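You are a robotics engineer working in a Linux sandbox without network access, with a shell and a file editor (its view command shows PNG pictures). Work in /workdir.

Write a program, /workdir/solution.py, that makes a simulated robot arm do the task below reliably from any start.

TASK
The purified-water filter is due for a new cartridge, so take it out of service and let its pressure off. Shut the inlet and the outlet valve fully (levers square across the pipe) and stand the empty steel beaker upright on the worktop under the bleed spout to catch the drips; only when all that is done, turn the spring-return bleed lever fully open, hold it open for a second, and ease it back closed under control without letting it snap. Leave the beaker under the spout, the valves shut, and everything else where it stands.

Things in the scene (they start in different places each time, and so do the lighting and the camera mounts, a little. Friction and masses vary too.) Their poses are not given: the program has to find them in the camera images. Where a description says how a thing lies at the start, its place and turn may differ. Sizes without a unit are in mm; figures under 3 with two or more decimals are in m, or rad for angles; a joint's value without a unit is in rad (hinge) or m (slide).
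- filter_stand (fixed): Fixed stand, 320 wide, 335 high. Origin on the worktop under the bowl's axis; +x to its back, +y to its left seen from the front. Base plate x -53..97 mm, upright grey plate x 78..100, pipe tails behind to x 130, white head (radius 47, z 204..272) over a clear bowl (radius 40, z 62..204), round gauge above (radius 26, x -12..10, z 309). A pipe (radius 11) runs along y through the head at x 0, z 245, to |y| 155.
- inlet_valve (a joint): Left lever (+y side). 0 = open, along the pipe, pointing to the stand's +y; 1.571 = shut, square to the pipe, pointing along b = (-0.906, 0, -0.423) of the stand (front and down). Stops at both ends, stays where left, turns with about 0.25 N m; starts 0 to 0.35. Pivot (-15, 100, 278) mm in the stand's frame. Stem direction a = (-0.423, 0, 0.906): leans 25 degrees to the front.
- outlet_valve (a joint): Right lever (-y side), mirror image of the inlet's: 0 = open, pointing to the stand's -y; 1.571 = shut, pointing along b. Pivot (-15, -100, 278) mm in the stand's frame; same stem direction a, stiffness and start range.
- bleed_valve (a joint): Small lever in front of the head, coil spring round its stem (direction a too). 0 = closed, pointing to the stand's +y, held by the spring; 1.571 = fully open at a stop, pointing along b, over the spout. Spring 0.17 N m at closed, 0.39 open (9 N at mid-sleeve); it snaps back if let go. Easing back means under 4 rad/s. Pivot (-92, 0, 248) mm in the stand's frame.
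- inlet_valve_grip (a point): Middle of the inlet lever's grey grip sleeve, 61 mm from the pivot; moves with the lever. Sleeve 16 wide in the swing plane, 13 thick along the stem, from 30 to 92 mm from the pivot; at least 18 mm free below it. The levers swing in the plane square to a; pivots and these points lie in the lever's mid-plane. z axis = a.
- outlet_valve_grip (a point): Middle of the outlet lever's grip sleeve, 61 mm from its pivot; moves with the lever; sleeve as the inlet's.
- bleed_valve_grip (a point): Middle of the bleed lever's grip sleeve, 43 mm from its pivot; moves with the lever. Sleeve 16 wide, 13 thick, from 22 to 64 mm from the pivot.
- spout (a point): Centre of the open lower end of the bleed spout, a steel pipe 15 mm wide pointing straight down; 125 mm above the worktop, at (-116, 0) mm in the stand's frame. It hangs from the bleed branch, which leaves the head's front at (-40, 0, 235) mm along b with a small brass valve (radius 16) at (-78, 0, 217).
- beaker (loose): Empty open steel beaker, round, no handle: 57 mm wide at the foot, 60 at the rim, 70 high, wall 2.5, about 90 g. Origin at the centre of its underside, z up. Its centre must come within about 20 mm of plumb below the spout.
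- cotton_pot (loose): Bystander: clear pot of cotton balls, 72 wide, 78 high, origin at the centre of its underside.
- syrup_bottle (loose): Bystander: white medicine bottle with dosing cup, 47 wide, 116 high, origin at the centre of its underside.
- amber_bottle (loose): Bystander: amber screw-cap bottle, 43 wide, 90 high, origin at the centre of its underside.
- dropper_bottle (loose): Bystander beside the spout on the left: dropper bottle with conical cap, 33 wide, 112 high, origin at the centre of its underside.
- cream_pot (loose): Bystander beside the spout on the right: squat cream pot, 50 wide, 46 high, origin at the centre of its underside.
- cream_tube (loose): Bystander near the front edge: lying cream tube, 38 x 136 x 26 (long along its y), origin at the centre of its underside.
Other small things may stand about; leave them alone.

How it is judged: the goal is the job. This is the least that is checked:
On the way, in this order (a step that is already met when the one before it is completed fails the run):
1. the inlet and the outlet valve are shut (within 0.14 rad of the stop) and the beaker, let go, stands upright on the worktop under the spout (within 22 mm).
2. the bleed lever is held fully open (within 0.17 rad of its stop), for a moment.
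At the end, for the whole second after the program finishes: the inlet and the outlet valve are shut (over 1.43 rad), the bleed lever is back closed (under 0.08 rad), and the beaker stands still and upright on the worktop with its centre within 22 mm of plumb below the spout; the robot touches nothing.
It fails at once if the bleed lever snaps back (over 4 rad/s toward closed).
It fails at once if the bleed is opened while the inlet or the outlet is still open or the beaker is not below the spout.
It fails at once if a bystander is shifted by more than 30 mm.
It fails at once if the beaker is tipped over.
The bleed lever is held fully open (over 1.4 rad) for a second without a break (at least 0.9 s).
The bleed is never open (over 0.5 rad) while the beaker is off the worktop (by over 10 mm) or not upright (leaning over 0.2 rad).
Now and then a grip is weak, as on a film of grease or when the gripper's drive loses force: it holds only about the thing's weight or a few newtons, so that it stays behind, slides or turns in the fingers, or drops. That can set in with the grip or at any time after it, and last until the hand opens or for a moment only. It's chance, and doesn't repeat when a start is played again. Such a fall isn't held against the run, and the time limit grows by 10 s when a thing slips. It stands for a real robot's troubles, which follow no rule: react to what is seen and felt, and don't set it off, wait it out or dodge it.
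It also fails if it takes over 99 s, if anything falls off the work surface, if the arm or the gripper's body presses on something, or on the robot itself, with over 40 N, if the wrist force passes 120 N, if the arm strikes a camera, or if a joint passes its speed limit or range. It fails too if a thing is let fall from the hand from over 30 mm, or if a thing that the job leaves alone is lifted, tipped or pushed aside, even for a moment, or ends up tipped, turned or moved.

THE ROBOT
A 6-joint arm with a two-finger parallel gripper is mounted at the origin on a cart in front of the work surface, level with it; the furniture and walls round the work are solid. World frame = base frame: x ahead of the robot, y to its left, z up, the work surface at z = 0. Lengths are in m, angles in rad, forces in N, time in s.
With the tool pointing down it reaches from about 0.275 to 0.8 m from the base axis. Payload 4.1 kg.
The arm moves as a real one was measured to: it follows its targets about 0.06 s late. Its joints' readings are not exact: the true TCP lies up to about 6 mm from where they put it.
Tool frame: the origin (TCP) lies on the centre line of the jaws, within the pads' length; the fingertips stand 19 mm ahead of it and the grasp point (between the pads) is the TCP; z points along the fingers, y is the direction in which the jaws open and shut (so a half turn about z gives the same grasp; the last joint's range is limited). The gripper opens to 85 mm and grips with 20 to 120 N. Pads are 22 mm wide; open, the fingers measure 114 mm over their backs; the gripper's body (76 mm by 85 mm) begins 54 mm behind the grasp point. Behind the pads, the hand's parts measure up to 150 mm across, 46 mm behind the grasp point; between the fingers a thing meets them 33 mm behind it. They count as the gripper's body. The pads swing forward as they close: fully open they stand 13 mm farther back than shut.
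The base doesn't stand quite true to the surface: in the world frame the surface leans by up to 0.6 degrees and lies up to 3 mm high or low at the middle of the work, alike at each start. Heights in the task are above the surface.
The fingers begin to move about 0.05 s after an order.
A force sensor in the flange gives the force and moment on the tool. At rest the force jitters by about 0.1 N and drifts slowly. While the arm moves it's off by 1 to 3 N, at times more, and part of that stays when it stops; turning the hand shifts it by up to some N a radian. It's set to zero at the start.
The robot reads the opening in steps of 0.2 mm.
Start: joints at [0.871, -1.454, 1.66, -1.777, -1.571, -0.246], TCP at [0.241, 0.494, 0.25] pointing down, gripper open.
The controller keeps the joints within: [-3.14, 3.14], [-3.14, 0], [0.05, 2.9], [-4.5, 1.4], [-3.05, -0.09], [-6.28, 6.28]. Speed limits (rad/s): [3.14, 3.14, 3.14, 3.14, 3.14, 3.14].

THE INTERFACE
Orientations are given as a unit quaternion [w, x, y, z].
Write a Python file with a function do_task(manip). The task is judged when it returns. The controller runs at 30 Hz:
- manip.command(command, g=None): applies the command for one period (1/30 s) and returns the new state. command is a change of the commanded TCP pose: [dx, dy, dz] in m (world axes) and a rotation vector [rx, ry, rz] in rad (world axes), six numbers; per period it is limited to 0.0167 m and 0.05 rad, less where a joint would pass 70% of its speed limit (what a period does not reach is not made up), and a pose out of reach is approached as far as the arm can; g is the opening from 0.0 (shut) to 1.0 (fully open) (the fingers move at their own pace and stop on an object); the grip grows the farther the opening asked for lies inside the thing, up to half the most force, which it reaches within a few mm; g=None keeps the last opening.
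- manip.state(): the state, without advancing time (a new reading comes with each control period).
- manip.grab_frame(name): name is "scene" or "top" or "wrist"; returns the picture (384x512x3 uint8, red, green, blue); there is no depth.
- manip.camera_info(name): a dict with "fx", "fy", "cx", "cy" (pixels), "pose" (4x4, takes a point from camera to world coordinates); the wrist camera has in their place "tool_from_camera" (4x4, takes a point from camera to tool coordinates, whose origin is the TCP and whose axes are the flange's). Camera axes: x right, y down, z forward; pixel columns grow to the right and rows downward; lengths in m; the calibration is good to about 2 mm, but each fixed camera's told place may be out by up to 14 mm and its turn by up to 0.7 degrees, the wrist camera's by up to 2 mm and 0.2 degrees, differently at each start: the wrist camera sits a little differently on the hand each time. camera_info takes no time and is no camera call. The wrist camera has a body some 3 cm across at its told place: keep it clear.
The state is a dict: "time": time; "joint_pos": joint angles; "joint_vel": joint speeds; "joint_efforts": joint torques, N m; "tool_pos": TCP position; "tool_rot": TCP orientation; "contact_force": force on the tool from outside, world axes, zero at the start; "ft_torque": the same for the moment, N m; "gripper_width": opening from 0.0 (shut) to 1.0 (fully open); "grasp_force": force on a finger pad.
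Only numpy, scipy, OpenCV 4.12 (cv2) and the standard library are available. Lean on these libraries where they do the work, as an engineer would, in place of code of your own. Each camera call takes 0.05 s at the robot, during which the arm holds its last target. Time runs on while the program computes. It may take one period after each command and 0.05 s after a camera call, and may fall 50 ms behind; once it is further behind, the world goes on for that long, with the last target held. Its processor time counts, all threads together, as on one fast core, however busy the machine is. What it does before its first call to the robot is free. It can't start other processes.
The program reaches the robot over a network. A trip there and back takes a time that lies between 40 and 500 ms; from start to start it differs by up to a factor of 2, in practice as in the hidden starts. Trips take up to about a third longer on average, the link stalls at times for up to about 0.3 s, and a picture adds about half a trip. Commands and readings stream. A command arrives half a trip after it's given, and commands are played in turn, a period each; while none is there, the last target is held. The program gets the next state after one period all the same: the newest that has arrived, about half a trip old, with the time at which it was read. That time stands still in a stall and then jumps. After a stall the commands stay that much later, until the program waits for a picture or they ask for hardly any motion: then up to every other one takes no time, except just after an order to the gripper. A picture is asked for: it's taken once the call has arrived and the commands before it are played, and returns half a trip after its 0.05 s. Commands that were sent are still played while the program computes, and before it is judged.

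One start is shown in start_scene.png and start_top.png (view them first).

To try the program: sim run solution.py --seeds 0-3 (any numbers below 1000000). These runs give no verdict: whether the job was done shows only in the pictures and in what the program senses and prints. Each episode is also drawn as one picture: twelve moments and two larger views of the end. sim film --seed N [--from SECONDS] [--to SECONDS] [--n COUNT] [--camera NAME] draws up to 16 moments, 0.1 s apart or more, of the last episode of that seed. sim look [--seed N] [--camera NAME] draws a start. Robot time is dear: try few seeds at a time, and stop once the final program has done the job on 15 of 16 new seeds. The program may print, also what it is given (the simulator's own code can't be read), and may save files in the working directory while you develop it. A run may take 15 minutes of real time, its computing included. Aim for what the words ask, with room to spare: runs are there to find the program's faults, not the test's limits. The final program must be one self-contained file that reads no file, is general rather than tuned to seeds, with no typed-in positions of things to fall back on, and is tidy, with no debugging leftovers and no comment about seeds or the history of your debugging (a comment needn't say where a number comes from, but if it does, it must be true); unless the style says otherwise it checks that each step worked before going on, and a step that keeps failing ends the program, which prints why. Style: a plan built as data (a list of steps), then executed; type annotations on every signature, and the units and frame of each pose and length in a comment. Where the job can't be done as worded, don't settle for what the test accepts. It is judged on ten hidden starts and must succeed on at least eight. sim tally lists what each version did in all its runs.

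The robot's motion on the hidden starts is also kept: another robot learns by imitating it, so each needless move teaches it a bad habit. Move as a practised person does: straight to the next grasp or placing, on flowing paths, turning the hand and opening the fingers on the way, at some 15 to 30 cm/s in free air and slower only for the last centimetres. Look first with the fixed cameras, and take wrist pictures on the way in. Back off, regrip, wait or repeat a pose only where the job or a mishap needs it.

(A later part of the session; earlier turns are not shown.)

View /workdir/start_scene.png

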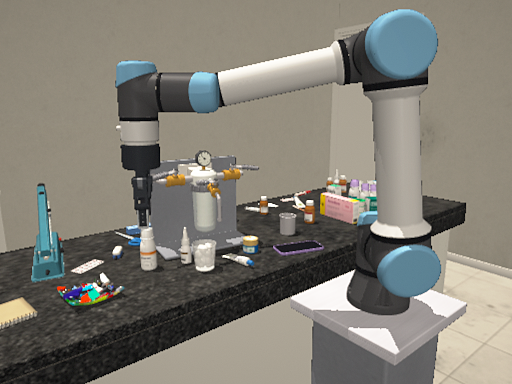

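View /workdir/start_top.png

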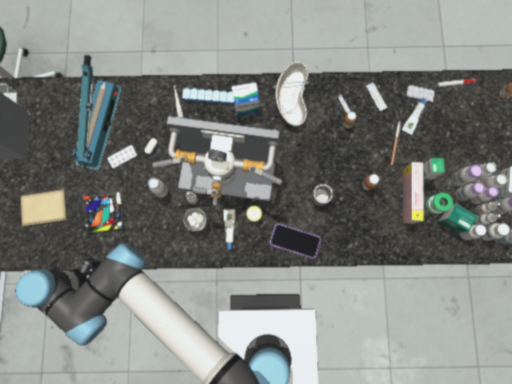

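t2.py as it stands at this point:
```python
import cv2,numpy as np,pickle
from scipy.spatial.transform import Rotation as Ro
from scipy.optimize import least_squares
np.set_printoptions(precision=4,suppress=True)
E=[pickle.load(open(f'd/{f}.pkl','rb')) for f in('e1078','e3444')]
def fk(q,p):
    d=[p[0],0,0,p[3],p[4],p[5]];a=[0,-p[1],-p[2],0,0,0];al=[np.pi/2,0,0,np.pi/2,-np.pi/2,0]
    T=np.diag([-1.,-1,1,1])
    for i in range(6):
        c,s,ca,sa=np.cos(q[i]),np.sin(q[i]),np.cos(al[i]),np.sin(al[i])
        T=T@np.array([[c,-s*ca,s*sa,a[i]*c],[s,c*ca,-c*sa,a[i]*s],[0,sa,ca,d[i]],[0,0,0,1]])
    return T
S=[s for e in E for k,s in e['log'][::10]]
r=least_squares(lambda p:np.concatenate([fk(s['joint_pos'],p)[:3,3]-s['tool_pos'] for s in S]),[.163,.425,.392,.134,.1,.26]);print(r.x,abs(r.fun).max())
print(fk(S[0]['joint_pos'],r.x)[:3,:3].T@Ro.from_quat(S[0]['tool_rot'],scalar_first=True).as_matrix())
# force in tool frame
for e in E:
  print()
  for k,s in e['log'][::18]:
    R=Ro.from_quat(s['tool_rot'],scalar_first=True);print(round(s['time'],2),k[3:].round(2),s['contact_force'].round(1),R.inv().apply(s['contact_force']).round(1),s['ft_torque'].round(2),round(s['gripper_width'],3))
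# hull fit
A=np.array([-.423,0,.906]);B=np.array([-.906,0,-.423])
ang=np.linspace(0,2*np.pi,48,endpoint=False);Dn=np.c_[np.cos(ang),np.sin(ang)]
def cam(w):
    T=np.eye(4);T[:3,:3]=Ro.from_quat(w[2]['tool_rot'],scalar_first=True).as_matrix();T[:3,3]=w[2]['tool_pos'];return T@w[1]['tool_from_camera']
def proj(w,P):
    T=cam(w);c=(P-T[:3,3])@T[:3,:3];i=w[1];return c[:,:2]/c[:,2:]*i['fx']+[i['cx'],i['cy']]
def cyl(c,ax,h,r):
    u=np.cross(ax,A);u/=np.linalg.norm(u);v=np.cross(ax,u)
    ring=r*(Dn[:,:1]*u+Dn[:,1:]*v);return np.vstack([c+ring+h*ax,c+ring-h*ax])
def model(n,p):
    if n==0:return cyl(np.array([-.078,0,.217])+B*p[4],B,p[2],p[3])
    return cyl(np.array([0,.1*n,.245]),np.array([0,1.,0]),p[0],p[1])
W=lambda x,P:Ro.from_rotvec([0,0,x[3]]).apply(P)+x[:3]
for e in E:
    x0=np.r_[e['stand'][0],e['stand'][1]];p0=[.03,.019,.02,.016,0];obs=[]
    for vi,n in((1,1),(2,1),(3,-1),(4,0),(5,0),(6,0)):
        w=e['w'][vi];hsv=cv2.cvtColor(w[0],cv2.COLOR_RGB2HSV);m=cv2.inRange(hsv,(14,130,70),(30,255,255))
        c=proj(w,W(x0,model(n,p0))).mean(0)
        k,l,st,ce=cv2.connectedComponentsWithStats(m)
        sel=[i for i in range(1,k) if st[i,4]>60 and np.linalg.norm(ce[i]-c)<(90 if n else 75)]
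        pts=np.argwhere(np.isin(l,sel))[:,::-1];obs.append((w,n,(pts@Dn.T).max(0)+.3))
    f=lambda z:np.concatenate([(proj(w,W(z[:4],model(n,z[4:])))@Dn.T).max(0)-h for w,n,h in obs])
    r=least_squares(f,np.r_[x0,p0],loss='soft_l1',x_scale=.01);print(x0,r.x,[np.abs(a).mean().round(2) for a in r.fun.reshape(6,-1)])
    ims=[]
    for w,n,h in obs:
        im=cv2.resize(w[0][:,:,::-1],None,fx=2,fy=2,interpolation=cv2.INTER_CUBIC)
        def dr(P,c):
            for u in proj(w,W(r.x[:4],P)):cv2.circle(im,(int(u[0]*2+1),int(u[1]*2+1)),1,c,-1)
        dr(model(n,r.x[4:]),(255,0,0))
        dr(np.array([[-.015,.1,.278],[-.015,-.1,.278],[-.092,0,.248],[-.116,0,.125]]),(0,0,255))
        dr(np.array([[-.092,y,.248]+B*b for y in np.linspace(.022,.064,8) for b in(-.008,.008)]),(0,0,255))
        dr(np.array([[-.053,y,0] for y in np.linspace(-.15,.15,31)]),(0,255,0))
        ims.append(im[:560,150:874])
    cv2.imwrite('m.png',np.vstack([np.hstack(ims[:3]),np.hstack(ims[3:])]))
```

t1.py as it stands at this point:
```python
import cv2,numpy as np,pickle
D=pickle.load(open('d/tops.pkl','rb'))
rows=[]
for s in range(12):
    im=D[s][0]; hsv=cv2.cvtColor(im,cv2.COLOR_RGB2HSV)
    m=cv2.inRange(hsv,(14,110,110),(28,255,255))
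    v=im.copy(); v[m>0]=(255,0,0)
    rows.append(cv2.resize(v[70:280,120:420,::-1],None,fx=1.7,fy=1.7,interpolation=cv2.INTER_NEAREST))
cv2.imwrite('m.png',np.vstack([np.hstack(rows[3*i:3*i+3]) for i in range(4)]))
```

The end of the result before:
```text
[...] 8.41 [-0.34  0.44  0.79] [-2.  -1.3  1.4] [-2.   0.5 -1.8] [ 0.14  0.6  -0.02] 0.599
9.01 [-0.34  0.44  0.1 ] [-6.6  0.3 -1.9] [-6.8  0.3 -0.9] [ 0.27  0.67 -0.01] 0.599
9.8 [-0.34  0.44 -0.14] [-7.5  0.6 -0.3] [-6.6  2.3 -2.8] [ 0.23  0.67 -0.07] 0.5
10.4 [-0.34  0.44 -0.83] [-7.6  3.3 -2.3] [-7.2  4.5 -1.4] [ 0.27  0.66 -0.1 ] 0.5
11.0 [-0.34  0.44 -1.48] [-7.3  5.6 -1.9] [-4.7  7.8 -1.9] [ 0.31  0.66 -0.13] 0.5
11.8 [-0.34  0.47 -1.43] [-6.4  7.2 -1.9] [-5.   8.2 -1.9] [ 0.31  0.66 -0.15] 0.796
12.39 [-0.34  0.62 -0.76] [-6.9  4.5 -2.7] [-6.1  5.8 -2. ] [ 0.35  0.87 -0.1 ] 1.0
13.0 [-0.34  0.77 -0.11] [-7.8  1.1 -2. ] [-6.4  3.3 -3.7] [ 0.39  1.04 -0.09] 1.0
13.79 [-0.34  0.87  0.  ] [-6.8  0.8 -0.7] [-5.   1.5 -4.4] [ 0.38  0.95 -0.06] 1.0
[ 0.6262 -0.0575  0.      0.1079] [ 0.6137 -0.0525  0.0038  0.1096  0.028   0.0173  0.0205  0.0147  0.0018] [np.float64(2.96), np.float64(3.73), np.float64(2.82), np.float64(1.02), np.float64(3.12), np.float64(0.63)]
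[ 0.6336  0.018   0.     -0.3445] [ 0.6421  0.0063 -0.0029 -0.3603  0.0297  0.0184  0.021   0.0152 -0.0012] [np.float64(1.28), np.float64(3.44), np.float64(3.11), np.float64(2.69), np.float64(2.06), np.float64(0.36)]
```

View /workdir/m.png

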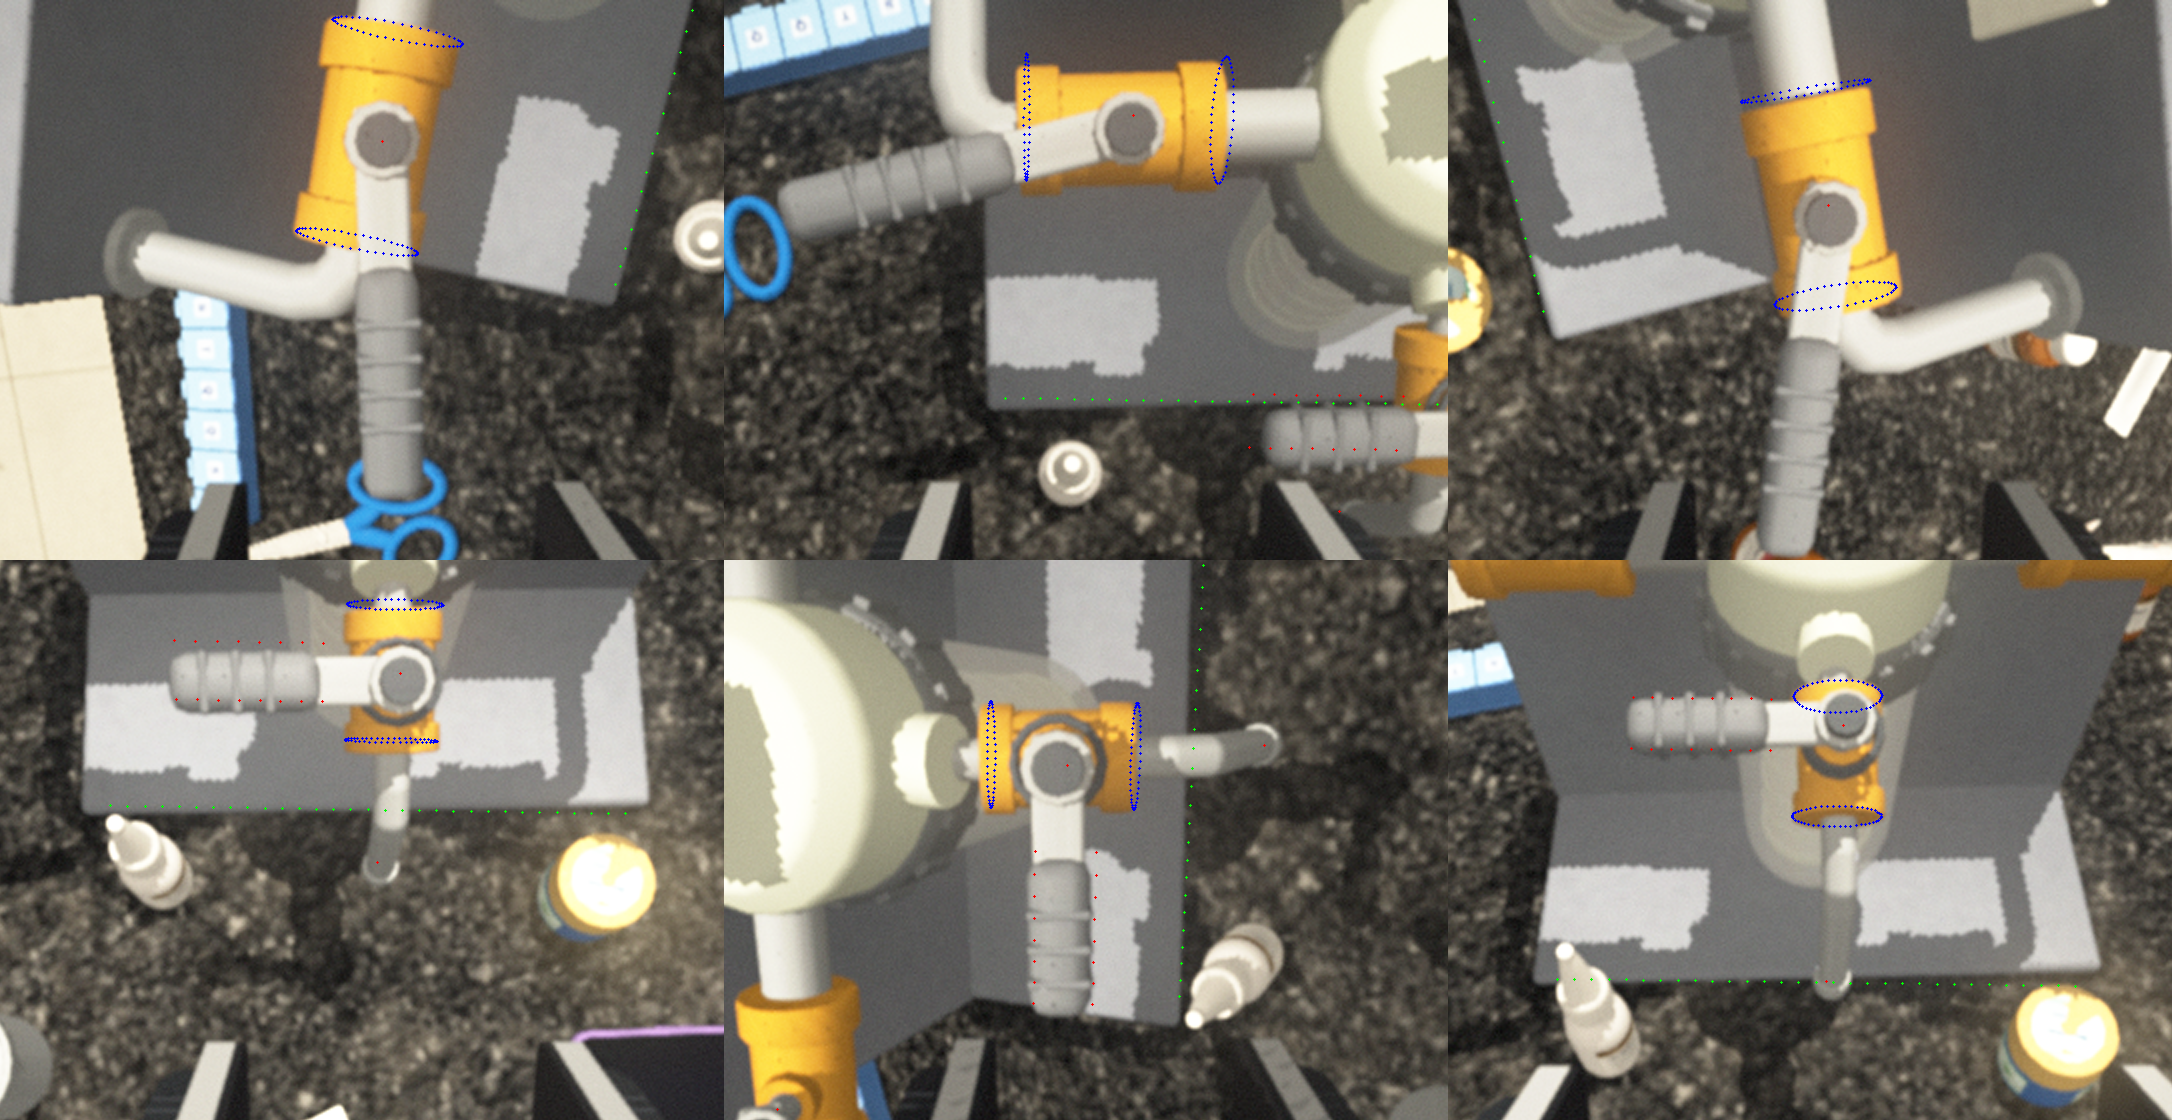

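```bash
cd /workdir; python - <<'E'
s=open('t2.py').read()
s=s[:s.index('# force in')]+s[s.index('# hull fit'):]
s=s.replace("return T@w[1]['tool_from_camera']","C=w[1]['tool_from_camera'].copy();C[:3,3]+=OFF[:3];C[:3,:3]=Ro.from_rotvec(OFF[3:]).as_matrix()@C[:3,:3];return T@C")
s=s.replace("    f=lambda z:np.concatenate([(proj(w,W(z[:4],model(n,z[4:])))@Dn.T).max(0)-h for w,n,h in obs])","""    def f(z):
        global OFF;OFF=z[9:]
        return np.concatenate([(proj(w,W(z[:4],model(n,z[4:])))@Dn.T).max(0)-h for w,n,h in obs]+[OFF/[.001,.001,.001,.002,.002,.002]])""")
s=s.replace("np.r_[x0,p0],loss","np.r_[x0,p0,np.zeros(6)],loss").replace("r.fun.reshape","r.fun[:-6].reshape").replace("for e in E:\n    x0","for e in E[::-1]:\n    OFF=np.zeros(6);x0")
open('t3.py','w').write(s)
E
python t3.py
```

View /workdir/m.png

```text
[0.163  0.425  0.392  0.134  0.1    0.2544] 1.0548201201387997e-11
[[ 0.  1.  0.]
 [-1.  0. -0.]
 [-0. -0.  1.]]
[ 0.6336  0.018   0.     -0.3445] [ 0.6382  0.0071  0.0074 -0.3384  0.028   0.0175  0.0201  0.0143  0.0009
  0.      0.0016  0.004  -0.006   0.0062  0.0084] [np.float64(1.26), np.float64(0.47), np.float64(0.45), np.float64(0.36), np.float64(0.61), np.float64(0.18)]
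[ 0.6262 -0.0575  0.      0.1079] [ 0.6135 -0.0527  0.0059  0.1193  0.0285  0.0174  0.0203  0.0146  0.0009
  0.0002 -0.0005  0.0003 -0.0053  0.0075  0.0055] [np.float64(3.57), np.float64(2.84), np.float64(0.81), np.float64(0.41), np.float64(0.6), np.float64(0.48)]
```

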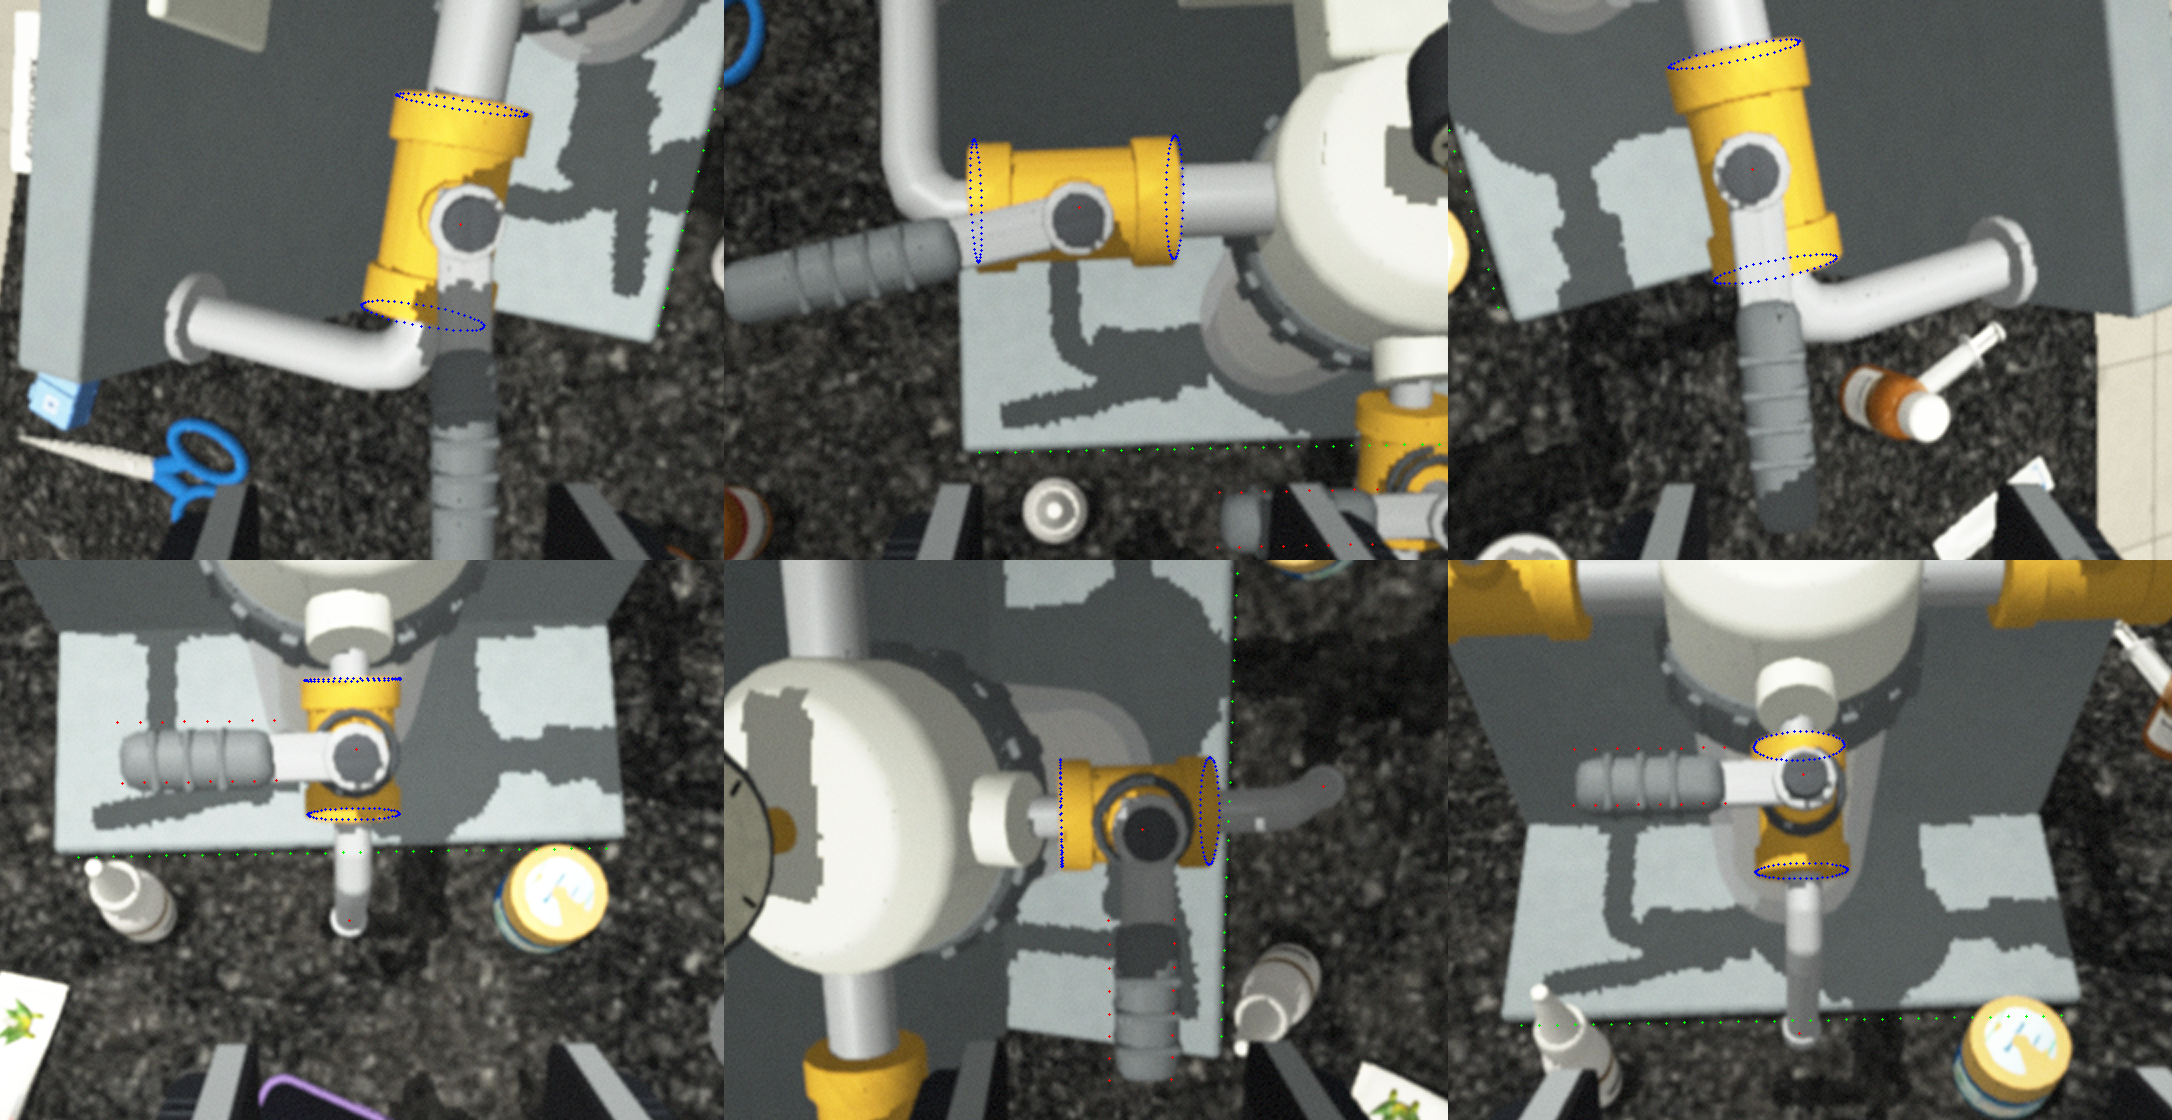

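```bash
cd /workdir; cat > t4.py <<'E'
import cv2,numpy as np,pickle,itertools,time
from scipy.spatial.transform import Rotation as Ro
from scipy.optimize import least_squares
D=pickle.load(open('d/tops.pkl','rb'))
def back(info,uv,z):
    T=info['pose'];r=T[:3,:3]@np.array([(uv[0]-info['cx'])/info['fx'],(uv[1]-info['cy'])/info['fy'],1]);return T[:3,3]+r*(z-T[2,3])/r[2]
def proj(i,P):
    T=i['pose'];c=(P-T[:3,3])@T[:3,:3];return c[...,:2]/c[...,2:]*i['fx']+[i['cx'],i['cy']]
def stand(im,info):
    m=cv2.inRange(cv2.cvtColor(im,cv2.COLOR_RGB2HSV),(14,90,110),(30,255,255))
    n,l,st,c=cv2.connectedComponentsWithStats(m)
    P=[back(info,c[i],.25) for i in range(1,n) if 50<st[i,4]<250]
    best=[]
    for p,q in itertools.permutations(P,2):
        d=p-q
        if d[1]>.15 and abs(np.linalg.norm(d)-.2)<.015: best.append(((p+q)/2,np.arctan2(-d[0],d[1])))
    return best
ims=[];X=[]
for s,(im,info) in D.items():
    b=stand(im,info)
    if len(b)!=1:print(s,b)
    o,yaw=b[0];o[2]=0;X.append([*o[:2],yaw])
    gx,gy=np.meshgrid(np.arange(.15,-.36,-.002),np.arange(.46,-.46,-.002),indexing='ij')
    P=Ro.from_rotvec([0,0,yaw]).apply(np.c_[gx.ravel(),gy.ravel(),np.full(gx.size,.06)])+o
    uv=proj(info,P).reshape(*gx.shape,2).astype('f4')
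    r=cv2.remap(im,uv,None,cv2.INTER_CUBIC);cv2.putText(r,str(s),(5,20),0,.7,(255,255,0),2);cv2.circle(r,(230,133),15,(255,0,0));ims.append(r[:,:,::-1])
X=np.array(X);print(X.min(0),X.max(0))
for k in range(2):cv2.imwrite(f'm{k}.png',np.vstack([np.hstack(ims[16+28*k+4*i:16+28*k+4*i+4]) for i in range(7)]))
E
python t4.py
```

View /workdir/m0.png

View /workdir/m1.png

```text
14 [(array([ 0.59662545, -0.31806113,  0.25      ]), np.float64(-0.3243306328858237)), (array([ 0.61515928, -0.12210951,  0.25      ]), np.float64(0.15513819291862446))]
74 [(array([ 0.61604098, -0.11120662,  0.25      ]), np.float64(-0.014332476357267438)), (array([ 0.58915492, -0.31107276,  0.25      ]), np.float64(-0.24134802406099035))]
[ 0.56252    -0.31806113 -0.4929398 ] [0.69423121 0.16861233 0.58725836]
```

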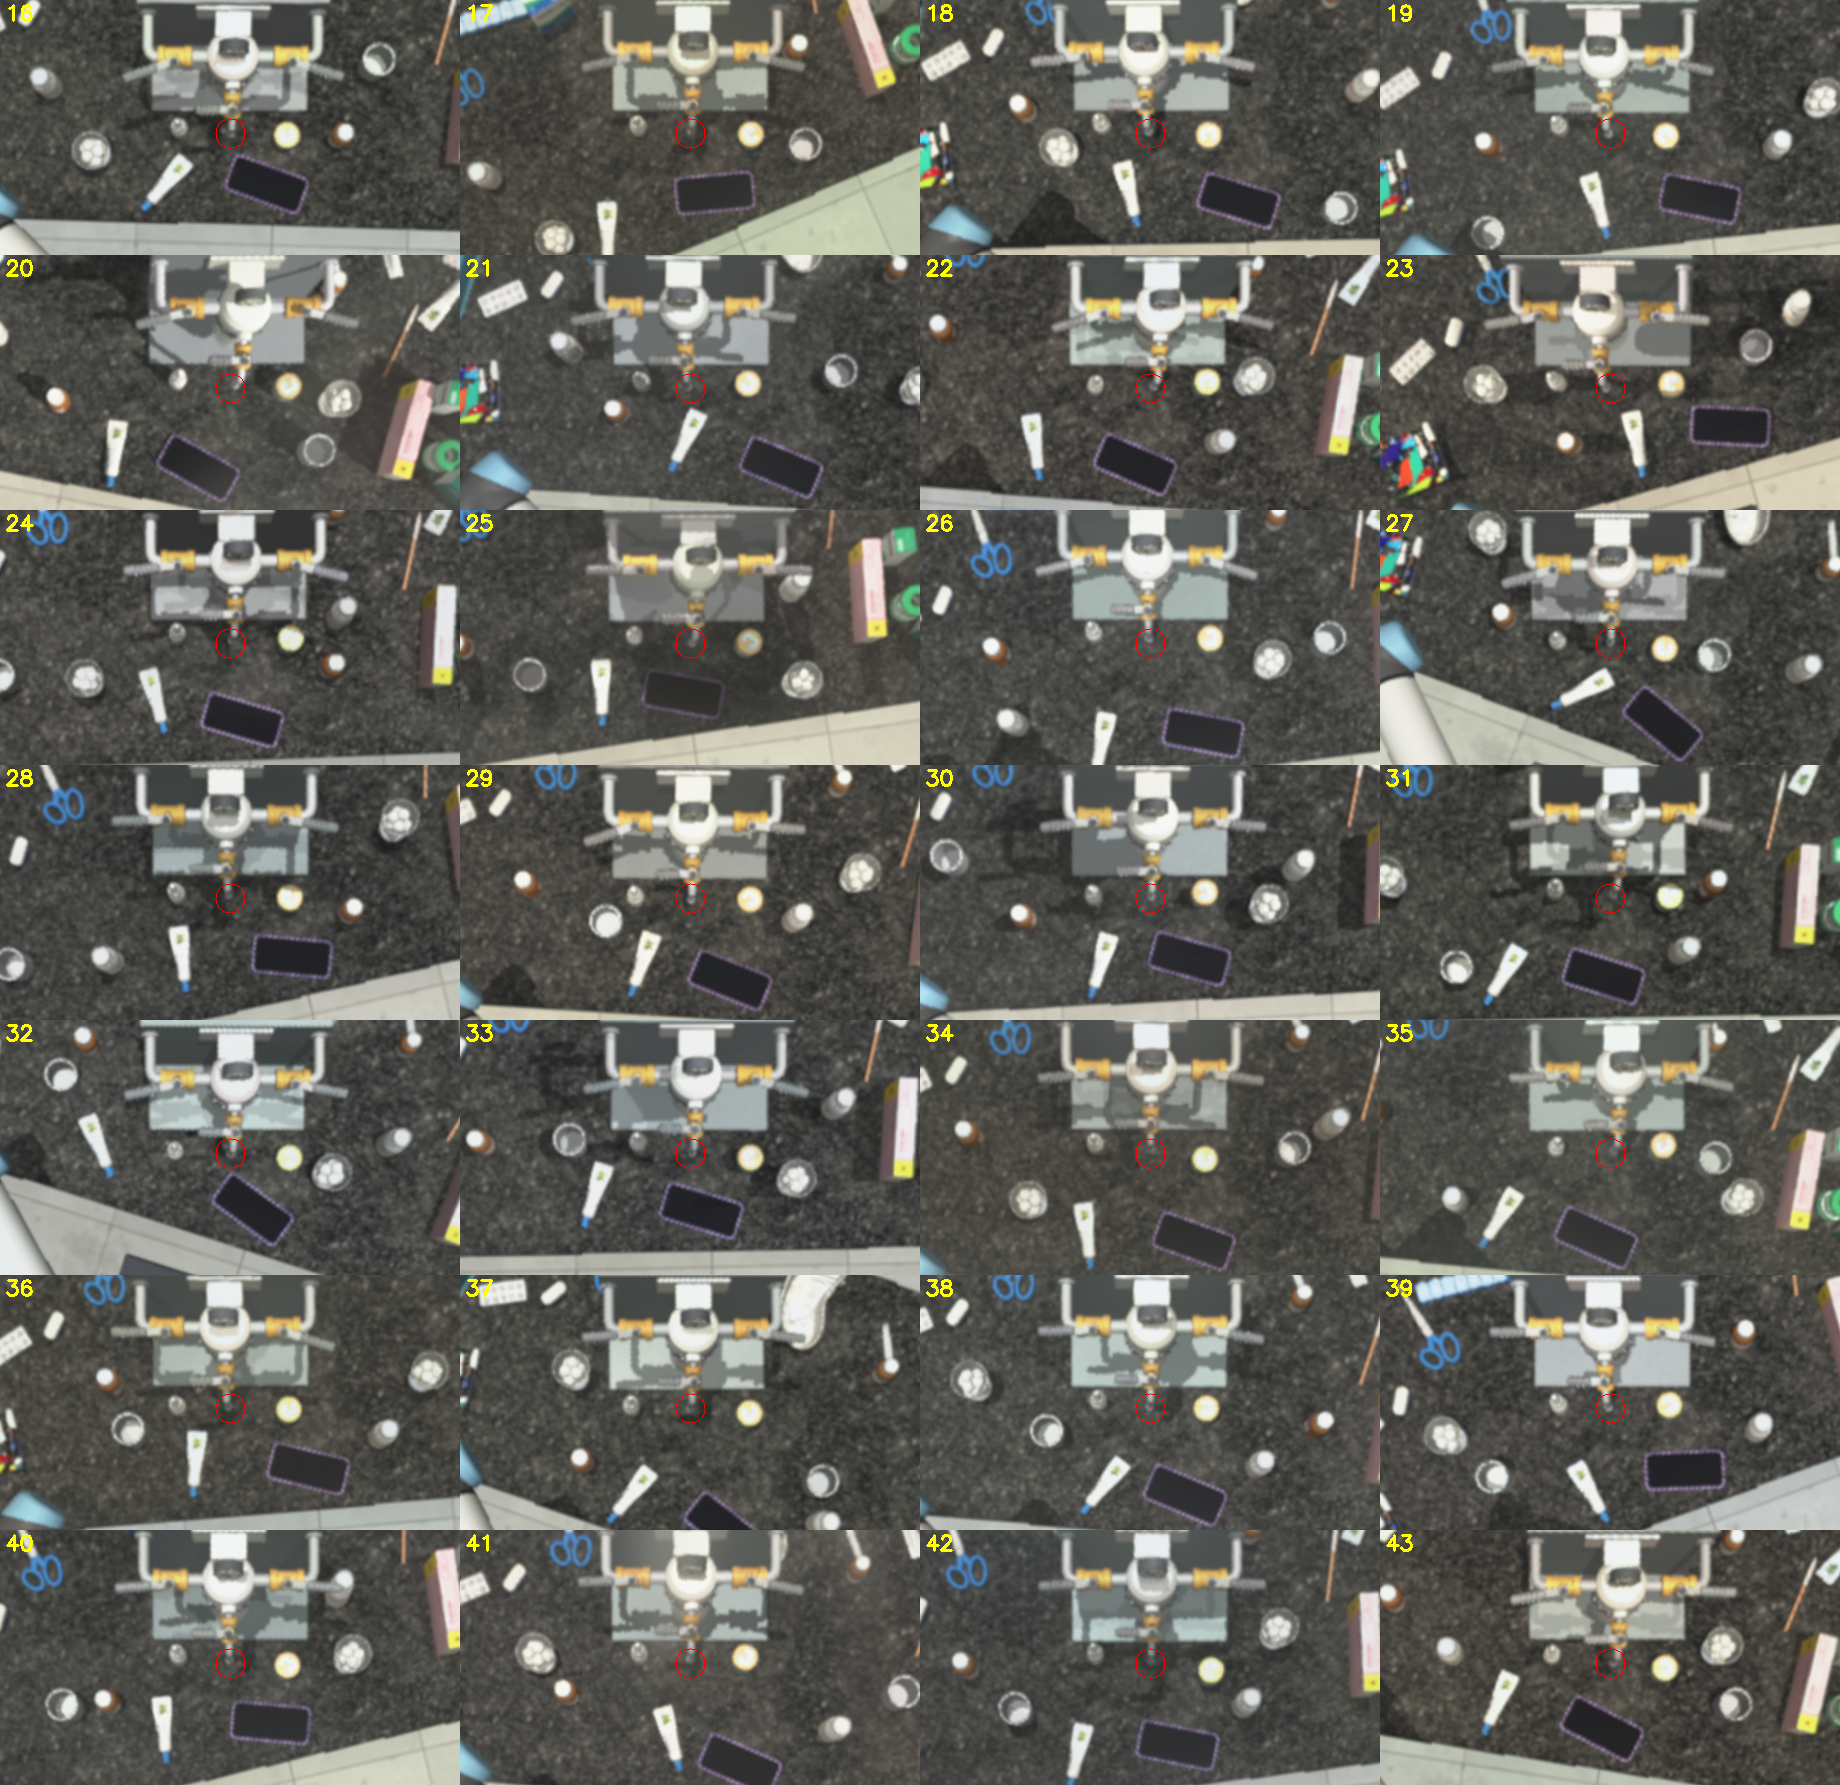

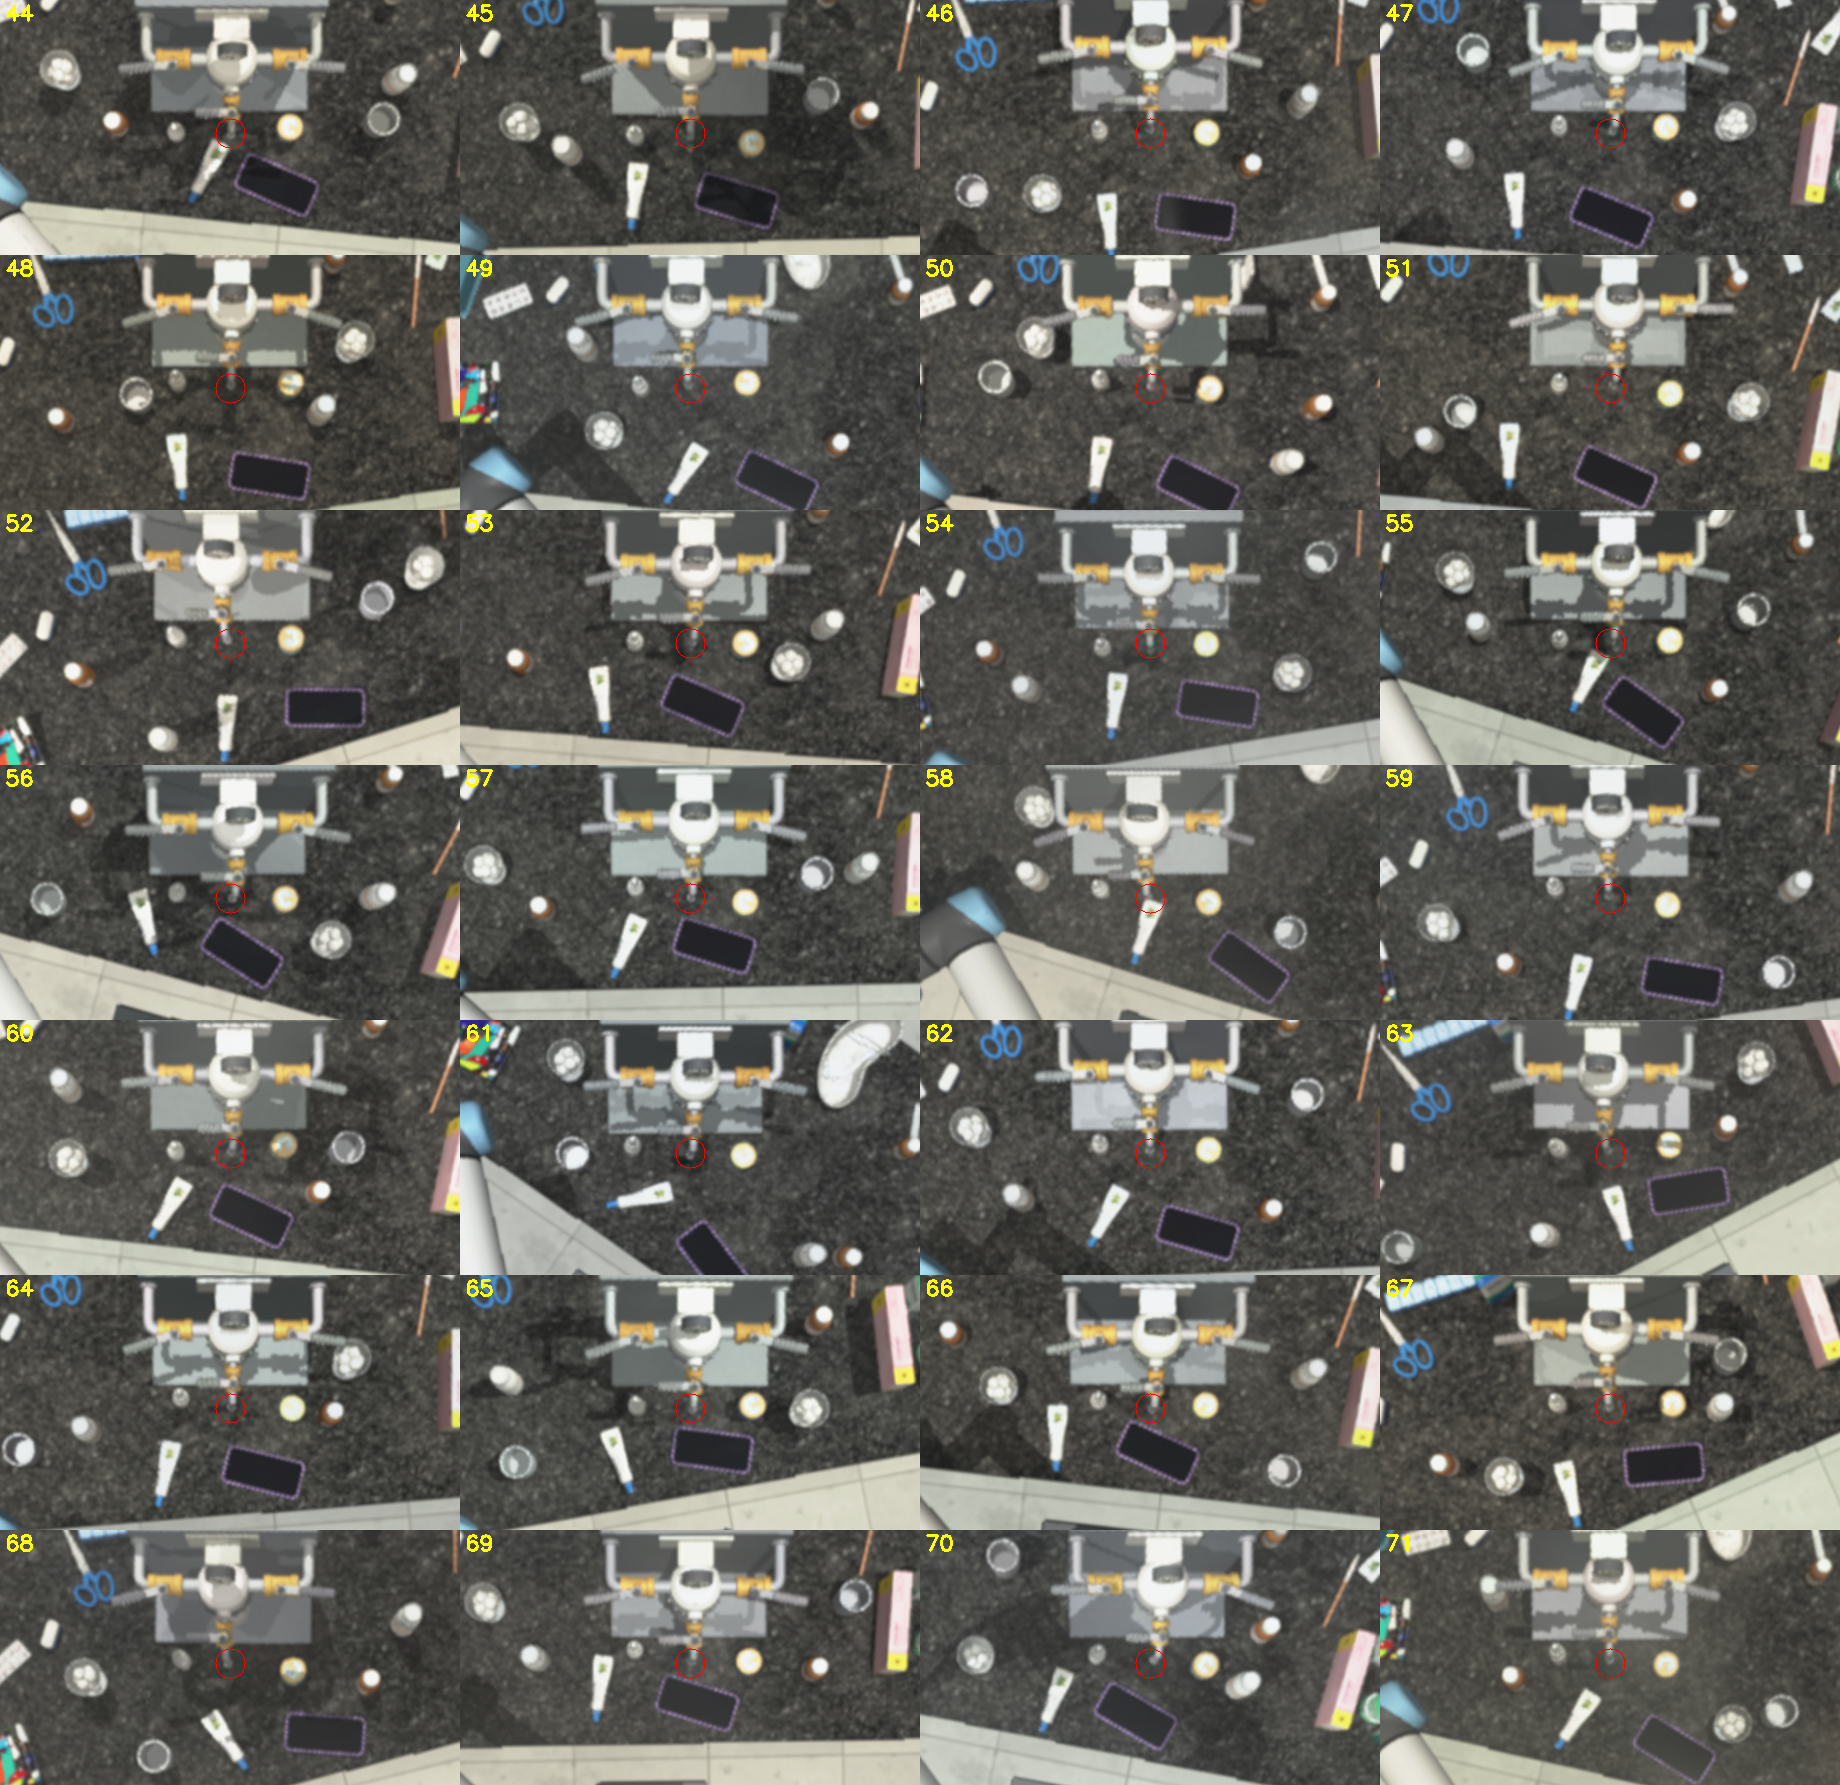

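```bash
cd /workdir; cat >> t4.py <<'E'
ims=[]
for s in (44,55,58,66,69,7,27,16):
    im,info=D[s];o,yaw=stand(im,info)[0];o[2]=0
    gx,gy=np.meshgrid(np.arange(.0,-.3,-.0006),np.arange(.15,-.15,-.0006),indexing='ij')
    P=Ro.from_rotvec([0,0,yaw]).apply(np.c_[gx.ravel(),gy.ravel(),np.full(gx.size,.008)])+o
    r=cv2.remap(im,proj(info,P).reshape(*gx.shape,2).astype('f4'),None,cv2.INTER_CUBIC);cv2.circle(r,(250,193),48,(255,0,0));cv2.line(r,(0,88),(500,88),(0,255,0));cv2.putText(r,f'{s} {o.round(2)} {yaw:.2f}',(5,20),0,.7,(255,255,0),2);ims.append(r[:,:,::-1])
cv2.imwrite('m.png',np.vstack([np.hstack(ims[:4]),np.hstack(ims[4:])]))
E
python t4.py; sim look --seed 58 --camera scene
```

View /workdir/m.png

```text
14 [(array([ 0.59662545, -0.31806113,  0.25      ]), np.float64(-0.3243306328858237)), (array([ 0.61515928, -0.12210951,  0.25      ]), np.float64(0.15513819291862446))]
74 [(array([ 0.61604098, -0.11120662,  0.25      ]), np.float64(-0.014332476357267438)), (array([ 0.58915492, -0.31107276,  0.25      ]), np.float64(-0.24134802406099035))]
[ 0.56252    -0.31806113 -0.4929398 ] [0.69423121 0.16861233 0.58725836]
picture: /workdir/pics/look_102.png
```

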